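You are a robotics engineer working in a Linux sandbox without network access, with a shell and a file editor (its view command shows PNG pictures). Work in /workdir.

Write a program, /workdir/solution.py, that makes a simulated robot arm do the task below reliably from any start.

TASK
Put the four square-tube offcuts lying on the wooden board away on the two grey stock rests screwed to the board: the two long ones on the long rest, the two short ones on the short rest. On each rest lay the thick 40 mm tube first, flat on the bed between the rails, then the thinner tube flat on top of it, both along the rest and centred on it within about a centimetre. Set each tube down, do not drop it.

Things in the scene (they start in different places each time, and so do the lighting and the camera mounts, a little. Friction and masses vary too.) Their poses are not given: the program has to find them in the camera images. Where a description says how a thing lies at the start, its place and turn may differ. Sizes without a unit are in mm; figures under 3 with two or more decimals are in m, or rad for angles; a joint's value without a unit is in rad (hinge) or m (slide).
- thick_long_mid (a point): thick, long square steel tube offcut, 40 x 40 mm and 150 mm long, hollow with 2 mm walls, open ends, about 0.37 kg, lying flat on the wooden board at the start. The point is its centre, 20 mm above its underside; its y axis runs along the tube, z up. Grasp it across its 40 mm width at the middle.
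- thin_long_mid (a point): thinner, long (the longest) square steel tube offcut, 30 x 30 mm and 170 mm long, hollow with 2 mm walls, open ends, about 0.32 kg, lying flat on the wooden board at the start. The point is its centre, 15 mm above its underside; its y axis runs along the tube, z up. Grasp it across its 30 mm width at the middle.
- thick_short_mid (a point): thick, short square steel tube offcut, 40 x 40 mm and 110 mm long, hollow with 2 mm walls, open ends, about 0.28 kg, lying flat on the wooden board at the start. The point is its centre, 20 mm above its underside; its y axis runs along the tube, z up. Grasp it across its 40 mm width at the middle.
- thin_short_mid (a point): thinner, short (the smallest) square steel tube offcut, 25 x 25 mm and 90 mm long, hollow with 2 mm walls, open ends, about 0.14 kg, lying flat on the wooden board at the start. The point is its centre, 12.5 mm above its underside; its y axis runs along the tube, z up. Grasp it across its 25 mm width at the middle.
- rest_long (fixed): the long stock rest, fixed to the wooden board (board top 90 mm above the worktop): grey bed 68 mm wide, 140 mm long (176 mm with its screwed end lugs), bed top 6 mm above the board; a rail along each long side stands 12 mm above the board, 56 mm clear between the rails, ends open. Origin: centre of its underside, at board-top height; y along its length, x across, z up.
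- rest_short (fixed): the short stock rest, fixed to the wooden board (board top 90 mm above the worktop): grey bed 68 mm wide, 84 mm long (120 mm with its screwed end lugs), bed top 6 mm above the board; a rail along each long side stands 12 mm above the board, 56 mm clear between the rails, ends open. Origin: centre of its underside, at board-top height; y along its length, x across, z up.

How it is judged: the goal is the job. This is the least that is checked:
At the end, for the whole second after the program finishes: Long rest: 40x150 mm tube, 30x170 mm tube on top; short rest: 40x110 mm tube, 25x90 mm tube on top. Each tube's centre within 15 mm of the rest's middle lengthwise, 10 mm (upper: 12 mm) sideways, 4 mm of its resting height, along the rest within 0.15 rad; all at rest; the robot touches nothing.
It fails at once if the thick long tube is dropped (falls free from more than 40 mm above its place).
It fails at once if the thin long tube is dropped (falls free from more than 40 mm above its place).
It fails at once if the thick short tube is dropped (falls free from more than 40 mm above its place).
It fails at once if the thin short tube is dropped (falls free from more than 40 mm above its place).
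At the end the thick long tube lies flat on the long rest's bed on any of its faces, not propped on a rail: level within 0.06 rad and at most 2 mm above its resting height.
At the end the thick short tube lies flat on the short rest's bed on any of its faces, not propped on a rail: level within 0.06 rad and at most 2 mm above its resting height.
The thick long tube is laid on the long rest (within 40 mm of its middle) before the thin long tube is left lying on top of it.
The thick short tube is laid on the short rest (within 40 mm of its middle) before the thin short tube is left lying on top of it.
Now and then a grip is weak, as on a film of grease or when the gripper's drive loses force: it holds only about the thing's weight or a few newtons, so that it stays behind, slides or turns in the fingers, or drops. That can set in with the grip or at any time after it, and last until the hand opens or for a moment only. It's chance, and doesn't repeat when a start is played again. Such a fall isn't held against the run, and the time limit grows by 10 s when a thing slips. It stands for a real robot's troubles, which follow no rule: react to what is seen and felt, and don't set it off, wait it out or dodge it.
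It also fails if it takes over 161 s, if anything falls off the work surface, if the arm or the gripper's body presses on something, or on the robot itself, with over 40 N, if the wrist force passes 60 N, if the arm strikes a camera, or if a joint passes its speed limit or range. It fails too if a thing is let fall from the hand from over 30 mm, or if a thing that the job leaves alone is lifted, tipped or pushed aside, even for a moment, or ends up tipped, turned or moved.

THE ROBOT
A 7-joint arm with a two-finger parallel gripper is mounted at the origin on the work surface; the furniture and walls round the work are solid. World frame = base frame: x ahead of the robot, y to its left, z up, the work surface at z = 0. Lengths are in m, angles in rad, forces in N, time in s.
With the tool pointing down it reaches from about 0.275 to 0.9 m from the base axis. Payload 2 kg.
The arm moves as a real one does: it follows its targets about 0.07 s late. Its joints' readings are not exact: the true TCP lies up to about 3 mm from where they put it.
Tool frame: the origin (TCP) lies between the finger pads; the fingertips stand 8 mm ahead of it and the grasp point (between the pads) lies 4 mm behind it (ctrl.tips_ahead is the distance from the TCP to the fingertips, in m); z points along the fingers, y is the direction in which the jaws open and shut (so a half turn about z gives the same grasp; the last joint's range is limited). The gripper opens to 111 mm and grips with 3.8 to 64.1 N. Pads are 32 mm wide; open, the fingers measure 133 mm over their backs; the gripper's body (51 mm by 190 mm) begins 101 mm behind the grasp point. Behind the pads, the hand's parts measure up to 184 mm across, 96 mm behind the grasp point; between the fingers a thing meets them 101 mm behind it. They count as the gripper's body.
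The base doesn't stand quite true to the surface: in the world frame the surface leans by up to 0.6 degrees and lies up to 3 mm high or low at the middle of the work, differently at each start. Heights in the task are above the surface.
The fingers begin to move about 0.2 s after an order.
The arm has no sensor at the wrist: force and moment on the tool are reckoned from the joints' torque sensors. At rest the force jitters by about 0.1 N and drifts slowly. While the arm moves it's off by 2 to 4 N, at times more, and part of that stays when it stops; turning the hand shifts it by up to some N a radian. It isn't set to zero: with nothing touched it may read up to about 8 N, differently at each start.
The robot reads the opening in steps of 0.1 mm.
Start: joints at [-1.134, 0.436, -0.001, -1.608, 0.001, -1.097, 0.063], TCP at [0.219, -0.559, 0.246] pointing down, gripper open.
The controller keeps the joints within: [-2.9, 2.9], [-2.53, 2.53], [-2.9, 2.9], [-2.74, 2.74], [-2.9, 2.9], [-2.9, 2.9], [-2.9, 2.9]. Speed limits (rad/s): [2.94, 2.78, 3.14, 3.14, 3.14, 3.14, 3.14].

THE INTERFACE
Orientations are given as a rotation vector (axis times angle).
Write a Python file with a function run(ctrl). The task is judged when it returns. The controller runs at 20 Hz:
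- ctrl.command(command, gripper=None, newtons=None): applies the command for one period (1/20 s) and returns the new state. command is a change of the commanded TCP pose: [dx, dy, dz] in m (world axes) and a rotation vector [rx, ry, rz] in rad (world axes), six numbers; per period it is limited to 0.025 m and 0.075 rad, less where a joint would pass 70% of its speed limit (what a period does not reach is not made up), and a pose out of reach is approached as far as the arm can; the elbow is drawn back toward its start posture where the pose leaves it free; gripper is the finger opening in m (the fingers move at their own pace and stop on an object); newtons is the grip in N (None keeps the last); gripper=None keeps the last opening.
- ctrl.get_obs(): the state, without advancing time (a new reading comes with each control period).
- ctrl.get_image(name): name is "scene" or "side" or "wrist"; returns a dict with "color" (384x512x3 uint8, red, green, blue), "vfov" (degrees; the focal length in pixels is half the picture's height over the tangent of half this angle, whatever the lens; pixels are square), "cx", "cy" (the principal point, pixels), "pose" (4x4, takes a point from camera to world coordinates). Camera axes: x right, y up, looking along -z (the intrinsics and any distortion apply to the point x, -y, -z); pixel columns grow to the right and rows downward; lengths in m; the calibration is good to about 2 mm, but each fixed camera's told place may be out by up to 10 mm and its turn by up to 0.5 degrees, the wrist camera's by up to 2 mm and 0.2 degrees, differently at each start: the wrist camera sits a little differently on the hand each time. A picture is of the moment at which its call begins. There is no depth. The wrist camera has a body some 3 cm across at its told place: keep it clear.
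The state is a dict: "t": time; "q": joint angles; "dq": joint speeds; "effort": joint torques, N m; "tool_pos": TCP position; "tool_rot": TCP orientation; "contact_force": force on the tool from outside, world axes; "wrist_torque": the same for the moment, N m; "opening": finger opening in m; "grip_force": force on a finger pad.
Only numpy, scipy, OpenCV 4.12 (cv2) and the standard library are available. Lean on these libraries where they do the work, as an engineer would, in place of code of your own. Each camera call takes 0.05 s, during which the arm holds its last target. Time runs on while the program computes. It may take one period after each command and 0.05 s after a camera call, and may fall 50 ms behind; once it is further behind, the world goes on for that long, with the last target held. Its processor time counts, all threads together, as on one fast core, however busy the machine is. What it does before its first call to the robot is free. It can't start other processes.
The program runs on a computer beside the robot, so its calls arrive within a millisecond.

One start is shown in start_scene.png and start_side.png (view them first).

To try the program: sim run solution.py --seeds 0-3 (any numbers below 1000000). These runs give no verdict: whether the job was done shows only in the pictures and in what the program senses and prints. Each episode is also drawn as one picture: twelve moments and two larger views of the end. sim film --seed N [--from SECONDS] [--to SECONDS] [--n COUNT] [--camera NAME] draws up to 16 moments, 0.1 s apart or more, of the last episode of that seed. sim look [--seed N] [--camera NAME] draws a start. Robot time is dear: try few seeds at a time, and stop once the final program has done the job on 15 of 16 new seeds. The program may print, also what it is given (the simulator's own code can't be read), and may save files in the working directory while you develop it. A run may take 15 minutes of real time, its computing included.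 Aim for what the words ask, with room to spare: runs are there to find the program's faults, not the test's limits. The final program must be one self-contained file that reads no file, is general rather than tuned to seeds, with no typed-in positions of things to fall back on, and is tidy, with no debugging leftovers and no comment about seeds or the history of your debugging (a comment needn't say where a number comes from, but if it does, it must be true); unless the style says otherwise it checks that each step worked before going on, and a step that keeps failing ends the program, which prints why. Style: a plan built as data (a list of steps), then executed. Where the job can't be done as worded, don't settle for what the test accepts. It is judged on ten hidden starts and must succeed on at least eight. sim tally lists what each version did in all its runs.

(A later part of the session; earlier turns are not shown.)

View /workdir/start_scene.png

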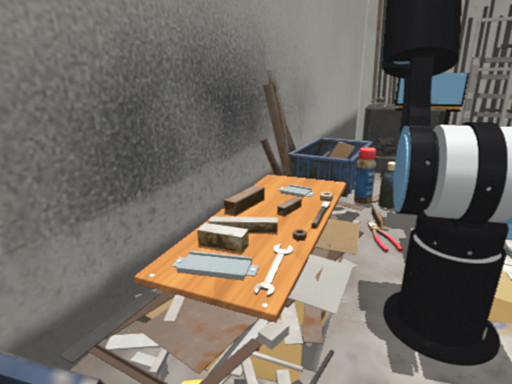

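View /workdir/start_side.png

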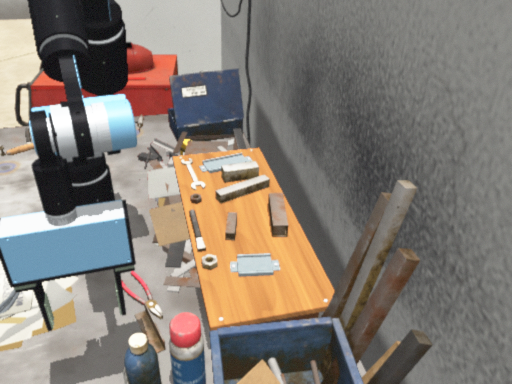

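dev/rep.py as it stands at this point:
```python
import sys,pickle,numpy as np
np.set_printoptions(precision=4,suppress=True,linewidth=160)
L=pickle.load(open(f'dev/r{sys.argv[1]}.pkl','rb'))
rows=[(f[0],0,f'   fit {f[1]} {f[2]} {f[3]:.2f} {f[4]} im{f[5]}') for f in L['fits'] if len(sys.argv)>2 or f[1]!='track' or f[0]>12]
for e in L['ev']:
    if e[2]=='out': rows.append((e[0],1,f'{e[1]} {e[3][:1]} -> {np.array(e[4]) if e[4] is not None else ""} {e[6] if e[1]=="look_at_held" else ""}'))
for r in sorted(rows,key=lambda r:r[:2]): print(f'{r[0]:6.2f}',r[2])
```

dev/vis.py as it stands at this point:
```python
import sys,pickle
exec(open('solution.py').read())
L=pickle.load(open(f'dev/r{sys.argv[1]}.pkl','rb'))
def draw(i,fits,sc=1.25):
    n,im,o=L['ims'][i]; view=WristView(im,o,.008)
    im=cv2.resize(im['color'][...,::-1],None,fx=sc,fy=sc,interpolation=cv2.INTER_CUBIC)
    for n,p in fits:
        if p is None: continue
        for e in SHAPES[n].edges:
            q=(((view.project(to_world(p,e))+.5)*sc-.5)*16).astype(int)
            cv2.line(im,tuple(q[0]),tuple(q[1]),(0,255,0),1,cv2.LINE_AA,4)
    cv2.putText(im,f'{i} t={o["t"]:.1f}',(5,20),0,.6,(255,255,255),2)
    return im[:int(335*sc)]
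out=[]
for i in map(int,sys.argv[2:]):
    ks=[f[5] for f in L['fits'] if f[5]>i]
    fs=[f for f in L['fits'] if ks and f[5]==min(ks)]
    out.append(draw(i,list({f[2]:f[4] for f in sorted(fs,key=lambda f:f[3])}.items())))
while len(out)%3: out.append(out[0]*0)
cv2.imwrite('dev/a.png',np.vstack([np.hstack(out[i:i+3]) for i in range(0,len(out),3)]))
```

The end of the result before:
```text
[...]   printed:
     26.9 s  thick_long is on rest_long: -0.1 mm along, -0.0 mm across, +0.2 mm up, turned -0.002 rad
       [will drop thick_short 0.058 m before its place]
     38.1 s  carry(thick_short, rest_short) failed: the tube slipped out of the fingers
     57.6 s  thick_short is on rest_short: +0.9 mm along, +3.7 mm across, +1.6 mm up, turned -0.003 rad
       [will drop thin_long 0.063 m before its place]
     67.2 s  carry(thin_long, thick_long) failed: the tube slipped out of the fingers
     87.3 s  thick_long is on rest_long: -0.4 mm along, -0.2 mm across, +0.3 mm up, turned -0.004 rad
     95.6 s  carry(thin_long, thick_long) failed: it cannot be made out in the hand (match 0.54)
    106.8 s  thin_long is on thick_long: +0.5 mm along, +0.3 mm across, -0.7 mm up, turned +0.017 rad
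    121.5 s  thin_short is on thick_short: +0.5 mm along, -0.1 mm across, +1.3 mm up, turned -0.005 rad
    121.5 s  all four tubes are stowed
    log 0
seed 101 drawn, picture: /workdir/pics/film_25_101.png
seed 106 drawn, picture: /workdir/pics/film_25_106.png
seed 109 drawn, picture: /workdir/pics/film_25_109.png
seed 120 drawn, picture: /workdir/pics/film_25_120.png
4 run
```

```bash
cd /workdir; python3 dev/rep.py 3 | awk '$1>53' | grep -vE "track .* 0\.[0-5]" | cut -c1-140 | head -70; echo; python3 dev/rep.py 0 | awk '$1>37 && $1<108' | grep -vE "track .* 0\.[0-5]"| cut -c1-140; echo;  python3 dev/rep.py 2 | awk '$1>37 && $1<67' | grep -vE "track .* 0\.[0-5]"| cut -c1-140
```

```text
 54.08 empty_hand () ->  
 59.48 resurvey () ->  
 63.77 choose_grasp ('thick_short',) -> [0.    0.026 0.01  0.012] 
 67.21 lower_until_touch (np.float64(0.12117254953331515),) -> False 
 67.71    fit track_held thick_short 0.74 [ 0.0014 -0.0004  0.0169  0.0027  0.0013  0.    ] im34
 67.71 look_at_held ('thick_short',) -> 0.002213879991037624 [ 0.0014 -0.0004  0.0169  0.0027  0.0013  0.    ]
 67.71 pick ('thick_short',) ->  
 68.11    fit track_held thick_short 0.76 [ 0.0014 -0.0004  0.0169  0.0027  0.0013  0.    ] im35
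 68.11 look_at_held ('thick_short',) -> 0.0 [ 0.0014 -0.0004  0.0169  0.0027  0.0013  0.    ]
 68.11 lift ('thick_short',) ->  
 69.05    fit track_held thick_short 0.76 [ 0.0013 -0.0005  0.0166  0.0027  0.0013  0.    ] im36
 69.05 look_at_held ('thick_short',) -> 0.00032702155692327614 [ 0.0013 -0.0005  0.0166  0.0027  0.0013  0.    ]
 69.05 carry ('thick_short',) ->  
 70.28 lower_until_touch (np.float64(0.12321886867888829),) -> False 
 70.67 lower_until_touch (np.float64(0.11021886867888828),) -> True 
 71.17 set_down ('thick_short',) ->  
 73.28 confirm ('thick_short',) ->  
 75.67 choose_grasp ('thin_long',) -> [0.    0.023 0.01  0.012] 
 78.95 lower_until_touch (np.float64(0.10580692412974803),) -> False 
 79.45    fit track_held thin_long 0.81 [ 0.0008 -0.0005  0.0153  0.001   0.0007  0.    ] im41
 79.45 look_at_held ('thin_long',) -> 0.00083685027331818 [ 0.0008 -0.0005  0.0153  0.001   0.0007  0.    ]
 79.45 pick ('thin_long',) ->  
 80.26    fit track_held thin_long 0.80 [ 0.0007 -0.0006  0.0154  0.001   0.0007  0.    ] im42
 80.26 look_at_held ('thin_long',) -> 0.00014828464661635794 [ 0.0007 -0.0006  0.0154  0.001   0.0007  0.    ]
 80.26 lift ('thin_long',) ->  
 83.49    fit track_held thin_long 0.80 [ 0.0006 -0.0005  0.0153  0.001   0.0007  0.    ] im43
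 83.49 look_at_held ('thin_long',) -> 0.00013487613732869074 [ 0.0006 -0.0005  0.0153  0.001   0.0007  0.    ]
 83.49 carry ('thin_long',) ->  
 84.47 lower_until_touch (np.float64(0.1568887802053621),) -> False 
 85.03 lower_until_touch (np.float64(0.14388878020536208),) -> True 
 85.53 set_down ('thin_long',) ->  
 87.58 confirm ('thin_long',) ->  
 89.67 choose_grasp ('thin_short',) -> [0.    0.018 0.01  0.012] 
 92.92 lower_until_touch (np.float64(0.10593784954946042),) -> False 
 93.42    fit track_held thin_short 0.82 [-0.0003 -0.0003  0.0109  0.0007 -0.0016  0.    ] im48
 93.42 look_at_held ('thin_short',) -> 0.0006752086866248261 [-0.0003 -0.0003  0.0109  0.0007 -0.0016  0.    ]
 93.42 pick ('thin_short',) ->  
 94.12    fit track_held thin_short 0.78 [-0.0003 -0.0003  0.0109  0.0007 -0.0016  0.    ] im49
 94.12 look_at_held ('thin_short',) -> 0.0 [-0.0003 -0.0003  0.0109  0.0007 -0.0016  0.    ]
 94.12 lift ('thin_short',) ->  
 96.62 empty_hand () ->  
101.77 resurvey () ->  
105.81 choose_grasp ('thick_short',) -> [0.    0.026 0.01  0.012] 
109.30 lower_until_touch (np.float64(0.11878759767179584),) -> False 
109.80    fit track_held thick_short 0.81 [-0.0006 -0.0001  0.0167  0.0001 -0.0013  0.    ] im56
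109.80 look_at_held ('thick_short',) -> 0.0020847339733237077 [-0.0006 -0.0001  0.0167  0.0001 -0.0013  0.    ]
109.80 pick ('thick_short',) ->  
110.25    fit track_held thick_short 0.82 [-0.0006 -0.0001  0.0167  0.0001 -0.0013  0.    ] im57
110.25 look_at_held ('thick_short',) -> 0.0 [-0.0006 -0.0001  0.0167  0.0001 -0.0013  0.    ]
110.25 lift ('thick_short',) ->  
111.12    fit track_held thick_short 0.81 [-0.0006 -0.0001  0.0167  0.0001 -0.0013  0.    ] im58
111.12 look_at_held ('thick_short',) -> 2.8282913948395038e-05 [-0.0006 -0.0001  0.0167  0.0001 -0.0013  0.    ]
111.12 carry ('thick_short',) ->  
112.48 lower_until_touch (np.float64(0.12309671732824032),) -> False 
113.13 lower_until_touch (np.float64(0.1100967173282403),) -> True 
113.63 set_down ('thick_short',) ->  
115.78 confirm ('thick_short',) ->  
117.73 empty_hand () ->  
122.60 resurvey () ->  
125.65 empty_hand () ->  
130.50 resurvey () ->  
133.55 empty_hand () ->  
138.38 resurvey () ->  
141.55 empty_hand () ->  

 38.65 empty_hand () ->  
 43.85 resurvey () ->  
 48.04 choose_grasp ('thick_short',) -> [0.    0.026 0.01  0.012] 
 51.47 lower_until_touch (np.float64(0.12576279675063345),) -> False 
 51.97    fit track_held thick_short 0.76 [-0.0011 -0.004   0.0189  0.0021  0.0008  0.    ] im27
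 51.97 look_at_held ('thick_short',) -> 0.004342150885661888 [-0.0011 -0.004   0.0189  0.0021  0.0008  0.    ]
 51.97 pick ('thick_short',) ->  
 52.42    fit track_held thick_short 0.81 [-0.0011 -0.0039  0.0189  0.0021  0.0008  0.    ] im28
 52.42 look_at_held ('thick_short',) -> 3.396555182832102e-05 [-0.0011 -0.0039  0.0189  0.0021  0.0008  0.    ]
 52.42 lift ('thick_short',) ->  
 53.39    fit track_held thick_short 0.81 [-0.0011 -0.0039  0.019   0.0021  0.0008  0.    ] im29
 53.39 look_at_held ('thick_short',) -> 9.36528552352791e-05 [-0.0011 -0.0039  0.019   0.0021  0.0008  0.    ]
 53.39 carry ('thick_short',) ->  
 54.74 lower_until_touch (np.float64(0.1259689617616366),) -> False 
 54.99 lower_until_touch (np.float64(0.1129689617616366),) -> True 
 55.49 set_down ('thick_short',) ->  
 57.59 confirm ('thick_short',) ->  
 60.09 choose_grasp ('thin_long',) -> [0.    0.023 0.01  0.012] 
 63.45 lower_until_touch (np.float64(0.10996043193035977),) -> False 
 63.95    fit track_held thin_long 0.79 [-0.0003 -0.0023  0.0147 -0.0005 -0.0005  0.    ] im34
 63.95 look_at_held ('thin_long',) -> 0.0024069593962407192 [-0.0003 -0.0023  0.0147 -0.0005 -0.0005  0.    ]
 63.95 pick ('thin_long',) ->  
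 64.71    fit track_held thin_long 0.78 [-0.0003 -0.0023  0.0147 -0.0005 -0.0005  0.    ] im35
 64.71 look_at_held ('thin_long',) -> 0.0 [-0.0003 -0.0023  0.0147 -0.0005 -0.0005  0.    ]
 64.71 lift ('thin_long',) ->  
 67.21 empty_hand () ->  
 72.36 resurvey () ->  
 76.96 choose_grasp ('thick_long',) -> [0.    0.026 0.01  0.012] 
 80.41 lower_until_touch (np.float64(0.11679104679220839),) -> False 
 80.91    fit track_held thick_long 0.76 [ 0.0009 -0.0021  0.0187 -0.0004  0.0013  0.    ] im42
 80.91 look_at_held ('thick_long',) -> 0.0022094740760834654 [ 0.0009 -0.0021  0.0187 -0.0004  0.0013  0.    ]
 80.91 pick ('thick_long',) ->  
 81.52    fit track_held thick_long 0.79 [ 0.0009 -0.0021  0.0187 -0.0004  0.0013  0.    ] im43
 81.52 look_at_held ('thick_long',) -> 0.0 [ 0.0009 -0.0021  0.0187 -0.0004  0.0013  0.    ]
 81.52 lift ('thick_long',) ->  
 82.40    fit track_held thick_long 0.77 [ 0.0009 -0.0021  0.0187 -0.0004  0.0013  0.    ] im44
 82.40 look_at_held ('thick_long',) -> 0.0 [ 0.0009 -0.0021  0.0187 -0.0004  0.0013  0.    ]
 82.40 carry ('thick_long',) ->  
 84.03 lower_until_touch (np.float64(0.12122140778458138),) -> False 
 84.63 lower_until_touch (np.float64(0.10822140778458136),) -> True 
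 85.13 set_down ('thick_long',) ->  
 87.28 confirm ('thick_long',) ->  
 89.12 choose_grasp ('thin_long',) -> [-0.06   0.023  0.01   0.012] 
 92.53 lower_until_touch (np.float64(0.10393808605006473),) -> False 
 93.03    fit track_held thin_long 0.71 [ 0.0605 -0.0022  0.0137  0.004   0.0007  0.    ] im49
 93.03 look_at_held ('thin_long',) -> 0.0029450556106501683 [ 0.0605 -0.0022  0.0137  0.004   0.0007  0.    ]
 93.03 pick ('thin_long',) ->  
 93.73    fit track_held thin_long 0.63 [ 0.0605 -0.0022  0.0137  0.004   0.0007  0.    ] im50
 93.73 look_at_held ('thin_long',) -> 8.660019384102124e-05 [ 0.0605 -0.0022  0.0137  0.004   0.0007  0.    ]
 93.73 lift ('thin_long',) ->  
 95.59    fit track_held thin_long 0.54 [ 0.0605 -0.0021  0.0134  0.004   0.0007  0.    ] im51
 97.08 lower_until_touch (0.09,) -> True 
 97.58 empty_hand () ->  
102.83 resurvey () ->  
106.82 confirm ('thin_long',) ->  

 38.00 empty_hand () ->  
 43.15 resurvey () ->  
 45.97 confirm ('thick_long',) ->  
 49.14 choose_grasp ('thick_short',) -> [0.    0.026 0.01  0.012] 
 52.49 lower_until_touch (np.float64(0.12096112030626485),) -> False 
 52.99    fit track_held thick_short 0.76 [-0.0004 -0.0027  0.0185  0.0005  0.0006  0.    ] im29
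 52.99 look_at_held ('thick_short',) -> 0.0027993986700822755 [-0.0004 -0.0027  0.0185  0.0005  0.0006  0.    ]
 52.99 pick ('thick_short',) ->  
 53.44    fit track_held thick_short 0.78 [-0.0008 -0.0027  0.0185  0.0005  0.0006  0.    ] im30
 53.44 look_at_held ('thick_short',) -> 0.0003140069051127312 [-0.0008 -0.0027  0.0185  0.0005  0.0006  0.    ]
 53.44 lift ('thick_short',) ->  
 54.52    fit track_held thick_short 0.76 [-0.0008 -0.0027  0.0183  0.0005  0.0006  0.    ] im31
 54.52 look_at_held ('thick_short',) -> 0.00021078952638121888 [-0.0008 -0.0027  0.0183  0.0005  0.0006  0.    ]
 54.52 carry ('thick_short',) ->  
 55.83 lower_until_touch (np.float64(0.12070863152596437),) -> False 
 55.98 lower_until_touch (np.float64(0.10770863152596435),) -> True 
 56.48 set_down ('thick_short',) ->  
 58.53 empty_hand () ->  
 63.18 resurvey () ->  
 65.99 confirm ('thick_long',) ->
```

```bash
cd /workdir; python3 dev/rep.py 3 | grep -v held | grep "fit track" | awk '($1>58&&$1<60)||($1>100&&$1<124)' | cut -c1-140; python3 dev/rep.py 0 | grep "fit track " | awk '($1>43&&$1<58)||($1>72&&$1<77)' | cut -c1-140;python3 dev/rep.py 2 | grep "fit track " | awk '($1>43&&$1<67)' | cut -c1-140; python3 dev/vis.py 3 27 49 50 60 62 63; mv dev/a.png dev/a0.png;  python3 dev/vis.py 0 25 26 36 40 48 50; mv dev/a.png dev/a1.png; python3 dev/vis.py 2 27 28 32;  python3 -c "
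import cv2,numpy as np
cv2.imwrite('dev/a.png',np.vstack([cv2.imread(f'dev/{n}.png') for n in ('a0','a1','a')]))"; python3 - <<'E'
import pickle,numpy as np
L=pickle.load(open('/workdir/dev/r0.pkl','rb'));F=np.array([o['contact_force'] for o in L['obs']]);t=np.array([o['t'] for o in L['obs']])
d=np.linalg.norm(F[8:]-F[:-8],axis=1);print([(round(a,2),round(b)) for a,b in zip(t[8:],d) if b>20])
E
```

View /workdir/dev/a.png

```text
 59.48    fit track thick_long 0.75 [0.3732 0.2646 0.1377 0.3007 0.0001 0.001 ] im31
 59.48    fit track thick_short 0.69 [ 0.5958 -0.2585  0.1405  0.1781  0.0006 -0.    ] im31
 59.48    fit track thin_long 0.50 [ 0.4135 -0.0417  0.1155 -0.6734 -0.0008  0.0004] im31
 59.48    fit track thin_short 0.88 [ 0.5147  0.0578  0.1159  1.0112 -0.0003 -0.0002] im31
 59.48    fit track thin_long 0.82 [ 0.4227 -0.0482  0.1205  2.4696 -0.0064  0.0813] im31
 59.48    fit track thin_long 0.82 [ 0.4227 -0.0483  0.1201  2.4676 -0.0077 -0.0004] im31
 59.48    fit track thin_long 0.41 [ 0.3473 -0.1942  0.1254  1.6987 -0.0888 -0.3479] im31
 59.48    fit track thin_long 0.45 [ 0.3375 -0.1969  0.0998  1.5898 -0.3321 -0.264 ] im31
 59.48    fit track thin_long 0.49 [ 0.2764  0.0703  0.1837  1.8473 -0.1231 -0.2673] im31
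 59.48    fit track thin_long 0.33 [ 0.3485 -0.184   0.1759  2.0738  0.3788  0.3121] im31
 59.48    fit track thin_long 0.41 [ 0.347  -0.2134  0.1202  2.0663  0.4572 -0.4464] im31
 59.48    fit track thin_long 0.37 [ 0.3364 -0.1959  0.1659  1.895   0.4342  0.1752] im31
 59.48    fit track thin_long 0.44 [ 0.3612 -0.1756  0.1852  1.7432 -0.3508 -0.6034] im31
 59.48    fit track thin_long 0.44 [ 0.367  -0.2149  0.1748  2.0724  0.4761 -0.3442] im31
 59.48    fit track thin_long 0.81 [ 0.4227 -0.0483  0.1201  2.4673 -0.0082 -0.0003] im31
 59.48    fit track thin_long 0.32 [ 0.3486 -0.1877  0.1247  1.5193 -0.3031 -0.2743] im31
 59.48    fit track thick_short 0.62 [ 0.5932 -0.2567  0.1523  0.1836 -0.0208 -0.0207] im31
 59.48    fit track thick_short 0.77 [ 0.5957 -0.2597  0.1396  0.1874 -0.0524 -0.1122] im31
 59.48    fit track thick_short 0.63 [ 0.5944 -0.2564  0.1518  0.1523  0.0972 -0.0208] im31
 59.48    fit track thick_short 0.63 [ 0.5912 -0.255   0.1523  0.3174 -0.172  -0.2706] im31
 59.48    fit track thick_short 0.64 [ 0.5924 -0.2555  0.1533  0.2962 -0.3162 -0.3586] im31
 59.48    fit track thick_short 0.62 [ 0.5949 -0.2568  0.1514  3.2792 -0.1164  0.0364] im31
 59.48    fit track thick_short 0.63 [ 0.5921 -0.255   0.1545  0.321  -0.3148 -0.3695] im31
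 59.48    fit track thick_short 0.58 [ 0.5935 -0.2534  0.1525  3.1638 -0.0583  0.2958] im31
 59.48    fit track thick_short 0.55 [ 0.5877 -0.2639  0.1329  3.1408 -0.4799  0.3566] im31
 59.48    fit track thick_short 0.79 [ 0.5964 -0.2607  0.1377  0.1809 -0.0217 -0.2433] im31
 59.48    fit track thick_short 0.44 [ 0.6607 -0.3581  0.1862  0.3469 -0.1409  0.1891] im31
 59.48    fit track thick_short 0.66 [ 0.594  -0.258   0.1464  0.197  -0.1043 -0.1314] im31
101.77    fit track thick_long 0.31 [0.3724 0.2636 0.1401 0.3005 0.     0.0019] im53
101.77    fit track thick_short 0.72 [ 0.592  -0.2598  0.1444  0.1747 -0.0007 -0.0003] im53
101.77    fit track thin_long 0.85 [ 0.3733  0.266   0.1711  0.2997 -0.     -0.0004] im53
101.77    fit track thin_short 0.29 [ 0.5842 -0.2581  0.1184  0.1119 -0.0002 -0.    ] im53
101.77    fit track thin_short 0.84 [ 0.572  -0.1587  0.1105  3.0106  0.0422  0.002 ] im53
101.77    fit track thick_short 0.71 [ 0.5916 -0.2593  0.1468  0.1715  0.0119 -0.0307] im53
101.77    fit track thick_short 0.79 [ 0.5921 -0.2596  0.1417  0.1845 -0.0314 -0.1118] im53
101.77    fit track thick_short 0.71 [ 0.5909 -0.2586  0.1454  0.2575 -0.1682 -0.2251] im53
101.77    fit track thick_short 0.74 [ 0.592  -0.2585  0.1438  0.1545  0.0284 -0.3419] im53
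101.77    fit track thick_short 0.67 [ 0.5898 -0.2564  0.1483  0.3024 -0.1827 -0.3552] im53
101.77    fit track thick_short 0.62 [ 0.5916 -0.2558  0.1488  3.2047 -0.0525  0.3219] im53
101.77    fit track thick_short 0.72 [ 0.5921 -0.2588  0.1436  3.3026 -0.0225  0.1194] im53
101.77    fit track thick_short 0.52 [ 0.6024 -0.2554  0.1445  3.0805 -0.4462  0.4202] im53
101.77    fit track thick_short 0.41 [ 0.6468 -0.2517  0.1388  0.1669 -0.0031 -0.0158] im53
101.77    fit track thick_short 0.42 [ 0.6474 -0.2527  0.1385  3.2941  0.0014  0.2492] im53
101.77    fit track thick_short 0.36 [ 0.6385 -0.2453  0.1639  0.1683  0.0189 -0.0433] im53
101.77    fit track thick_short 0.54 [ 0.4764 -0.4232  0.1765 -0.0197 -0.3003 -0.3132] im53
105.81    fit track thick_short 0.84 [ 0.5923 -0.2644  0.1368  0.1751 -0.0015  0.0024] im55
115.78    fit track thick_short 0.85 [ 0.5965 -0.2639  0.1374  0.178  -0.0009 -0.0001] im60
117.73    fit track thin_short 0.02 [ 0.5732 -0.1619  0.1132 -0.1376  0.0009 -0.0003] im62
122.60    fit track thick_long 0.42 [ 0.3726  0.2661  0.1397  0.2991 -0.0002  0.0007] im66
122.60    fit track thick_short 0.74 [ 0.5963 -0.2599  0.1394  0.178  -0.0002 -0.0006] im66
122.60    fit track thin_long 0.86 [ 0.3733  0.2661  0.1704  0.2992  0.0002 -0.0001] im66
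122.60    fit track thin_short 0.85 [ 0.5722 -0.1587  0.1108  3.0088  0.      0.0004] im66
 43.85    fit track thick_long 0.79 [0.3987 0.2764 0.1335 0.2375 0.     0.0007] im24
 43.85    fit track thick_short 0.75 [ 0.5157 -0.2533  0.1431  0.316  -0.0006  0.0005] im24
 43.85    fit track thin_long 0.81 [ 0.4296 -0.0687  0.1256  1.5956 -0.0008  0.0009] im24
 43.85    fit track thin_short 0.91 [ 0.4329  0.1767  0.1155  0.3035  0.0009 -0.0002] im24
 43.85    fit track thick_short 0.80 [ 0.5156 -0.2523  0.1429  0.3126  0.0036  0.1468] im24
 43.85    fit track thick_short 0.81 [ 0.5156 -0.2523  0.143   0.3129  0.0034  0.1462] im24
 43.85    fit track thick_short 0.64 [ 0.515  -0.25    0.1463  0.3931  0.0082 -0.1178] im24
 43.85    fit track thick_short 0.52 [ 0.5162 -0.245   0.1526  0.137   0.2684 -0.4359] im24
 43.85    fit track thick_short 0.81 [ 0.5156 -0.2523  0.143   0.3123  0.0028  0.1462] im24
 43.85    fit track thick_short 0.43 [ 0.3536 -0.2001  0.1788  1.9626  0.2381  0.363 ] im24
 43.85    fit track thick_short 0.37 [ 0.3637 -0.2318  0.1804  1.6537 -0.5343  0.4101] im24
 43.85    fit track thick_short 0.60 [ 0.5158 -0.245   0.1472  0.1451  0.2783 -0.4661] im24
 43.85    fit track thick_short 0.67 [ 0.515  -0.2506  0.147   0.3689 -0.0078  0.0469] im24
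 43.85    fit track thick_short 0.78 [ 0.5154 -0.2515  0.1443  0.3018  0.0248  0.1377] im24
 43.85    fit track thick_short 0.79 [ 0.5155 -0.252   0.1443  0.3166 -0.0032  0.1421] im24
 43.85    fit track thick_short 0.44 [ 0.3793 -0.2553  0.2015  1.6661 -0.5313  0.4076] im24
 48.04    fit track thick_short 0.86 [ 0.5146 -0.2537  0.1438  0.3076  0.0324  0.2077] im26
 57.59    fit track thick_short 0.83 [ 0.5055 -0.2588  0.1416  0.31    0.0012 -0.0009] im31
 72.36    fit track thick_long 0.77 [ 0.3976  0.2838  0.1363  0.2751 -0.0001 -0.0001] im39
 72.36    fit track thick_short 0.87 [ 0.5066 -0.2572  0.1398  0.3113 -0.0003 -0.0007] im39
 72.36    fit track thin_long 0.52 [0.4027 0.2626 0.1165 0.3185 0.0003 0.0003] im39
 72.36    fit track thin_short 0.89 [ 0.4353  0.1713  0.1168  0.3239 -0.0002 -0.0004] im39
 72.36    fit track thin_long 0.85 [0.4141 0.1976 0.1178 0.2915 0.0003 0.0164] im39
 72.36    fit track thin_short 0.88 [ 0.4352  0.1711  0.1173  0.3212 -0.0102  0.01  ] im39
 72.36    fit track thick_long 0.88 [ 0.3973  0.2855  0.1346  0.2376 -0.0017  0.0228] im39
 76.96    fit track thick_long 0.87 [0.399  0.2838 0.1348 0.236  0.0011 0.0005] im41
 43.15    fit track thick_long 0.66 [ 0.3957  0.2735  0.1301  0.3604 -0.0003  0.0019] im24
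 43.15    fit track thick_short 0.70 [ 0.4711 -0.3064  0.1329  0.2621 -0.0005  0.0002] im24
 43.15    fit track thin_long 0.75 [ 0.4361 -0.1024  0.1192  1.6575 -0.0008  0.0004] im24
 43.15    fit track thin_short 0.84 [ 0.5492 -0.1754  0.11    0.0542 -0.0004  0.0002] im24
 43.15    fit track thick_short 0.84 [ 0.4719 -0.3055  0.1383  0.2647 -0.0029  0.1645] im24
 43.15    fit track thick_long 0.84 [ 0.3951  0.2753  0.1306  0.3574 -0.0053  0.029 ] im24
 45.97    fit track thick_long 0.84 [0.3982 0.2732 0.1317 0.3578 0.0005 0.0037] im26
 49.14    fit track thick_short 0.86 [ 0.4704 -0.3071  0.139   0.264   0.0083  0.1866] im28
 58.53    fit track thick_short 0.79 [ 0.4718 -0.3107  0.1373  0.2551 -0.0002 -0.0088] im33
 63.18    fit track thick_long 0.64 [ 0.3958  0.2735  0.13    0.3606 -0.0005  0.0003] im37
 63.18    fit track thick_short 0.82 [ 0.4737 -0.3099  0.1332  0.2523 -0.0001 -0.0015] im37
 63.18    fit track thin_long 0.75 [ 0.4361 -0.1026  0.119   1.6569  0.0008  0.0002] im37
 63.18    fit track thin_short 0.84 [ 0.5493 -0.1753  0.1104  0.0538  0.     -0.0007] im37
 63.18    fit track thick_long 0.83 [ 0.3951  0.2753  0.1306  0.3592 -0.0016  0.0294] im37
 65.99    fit track thick_long 0.84 [0.3982 0.2732 0.1316 0.3578 0.0022 0.0033] im39
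[(np.float64(38.15), 50), (np.float64(38.2), 46), (np.float64(38.25), 38), (np.float64(38.3), 35), (np.float64(38.35), 36), (np.float64(38.4), 28), (np.float64(38.55), 33), (np.float64(38.6), 28), (np.float64(38.65), 23), (np.float64(38.7), 21), (np.float64(38.75), 30), (np.float64(38.8), 29), (np.float64(84.63), 21), (np.float64(97.02), 21), (np.float64(97.08), 35), (np.float64(97.48), 31)]
```

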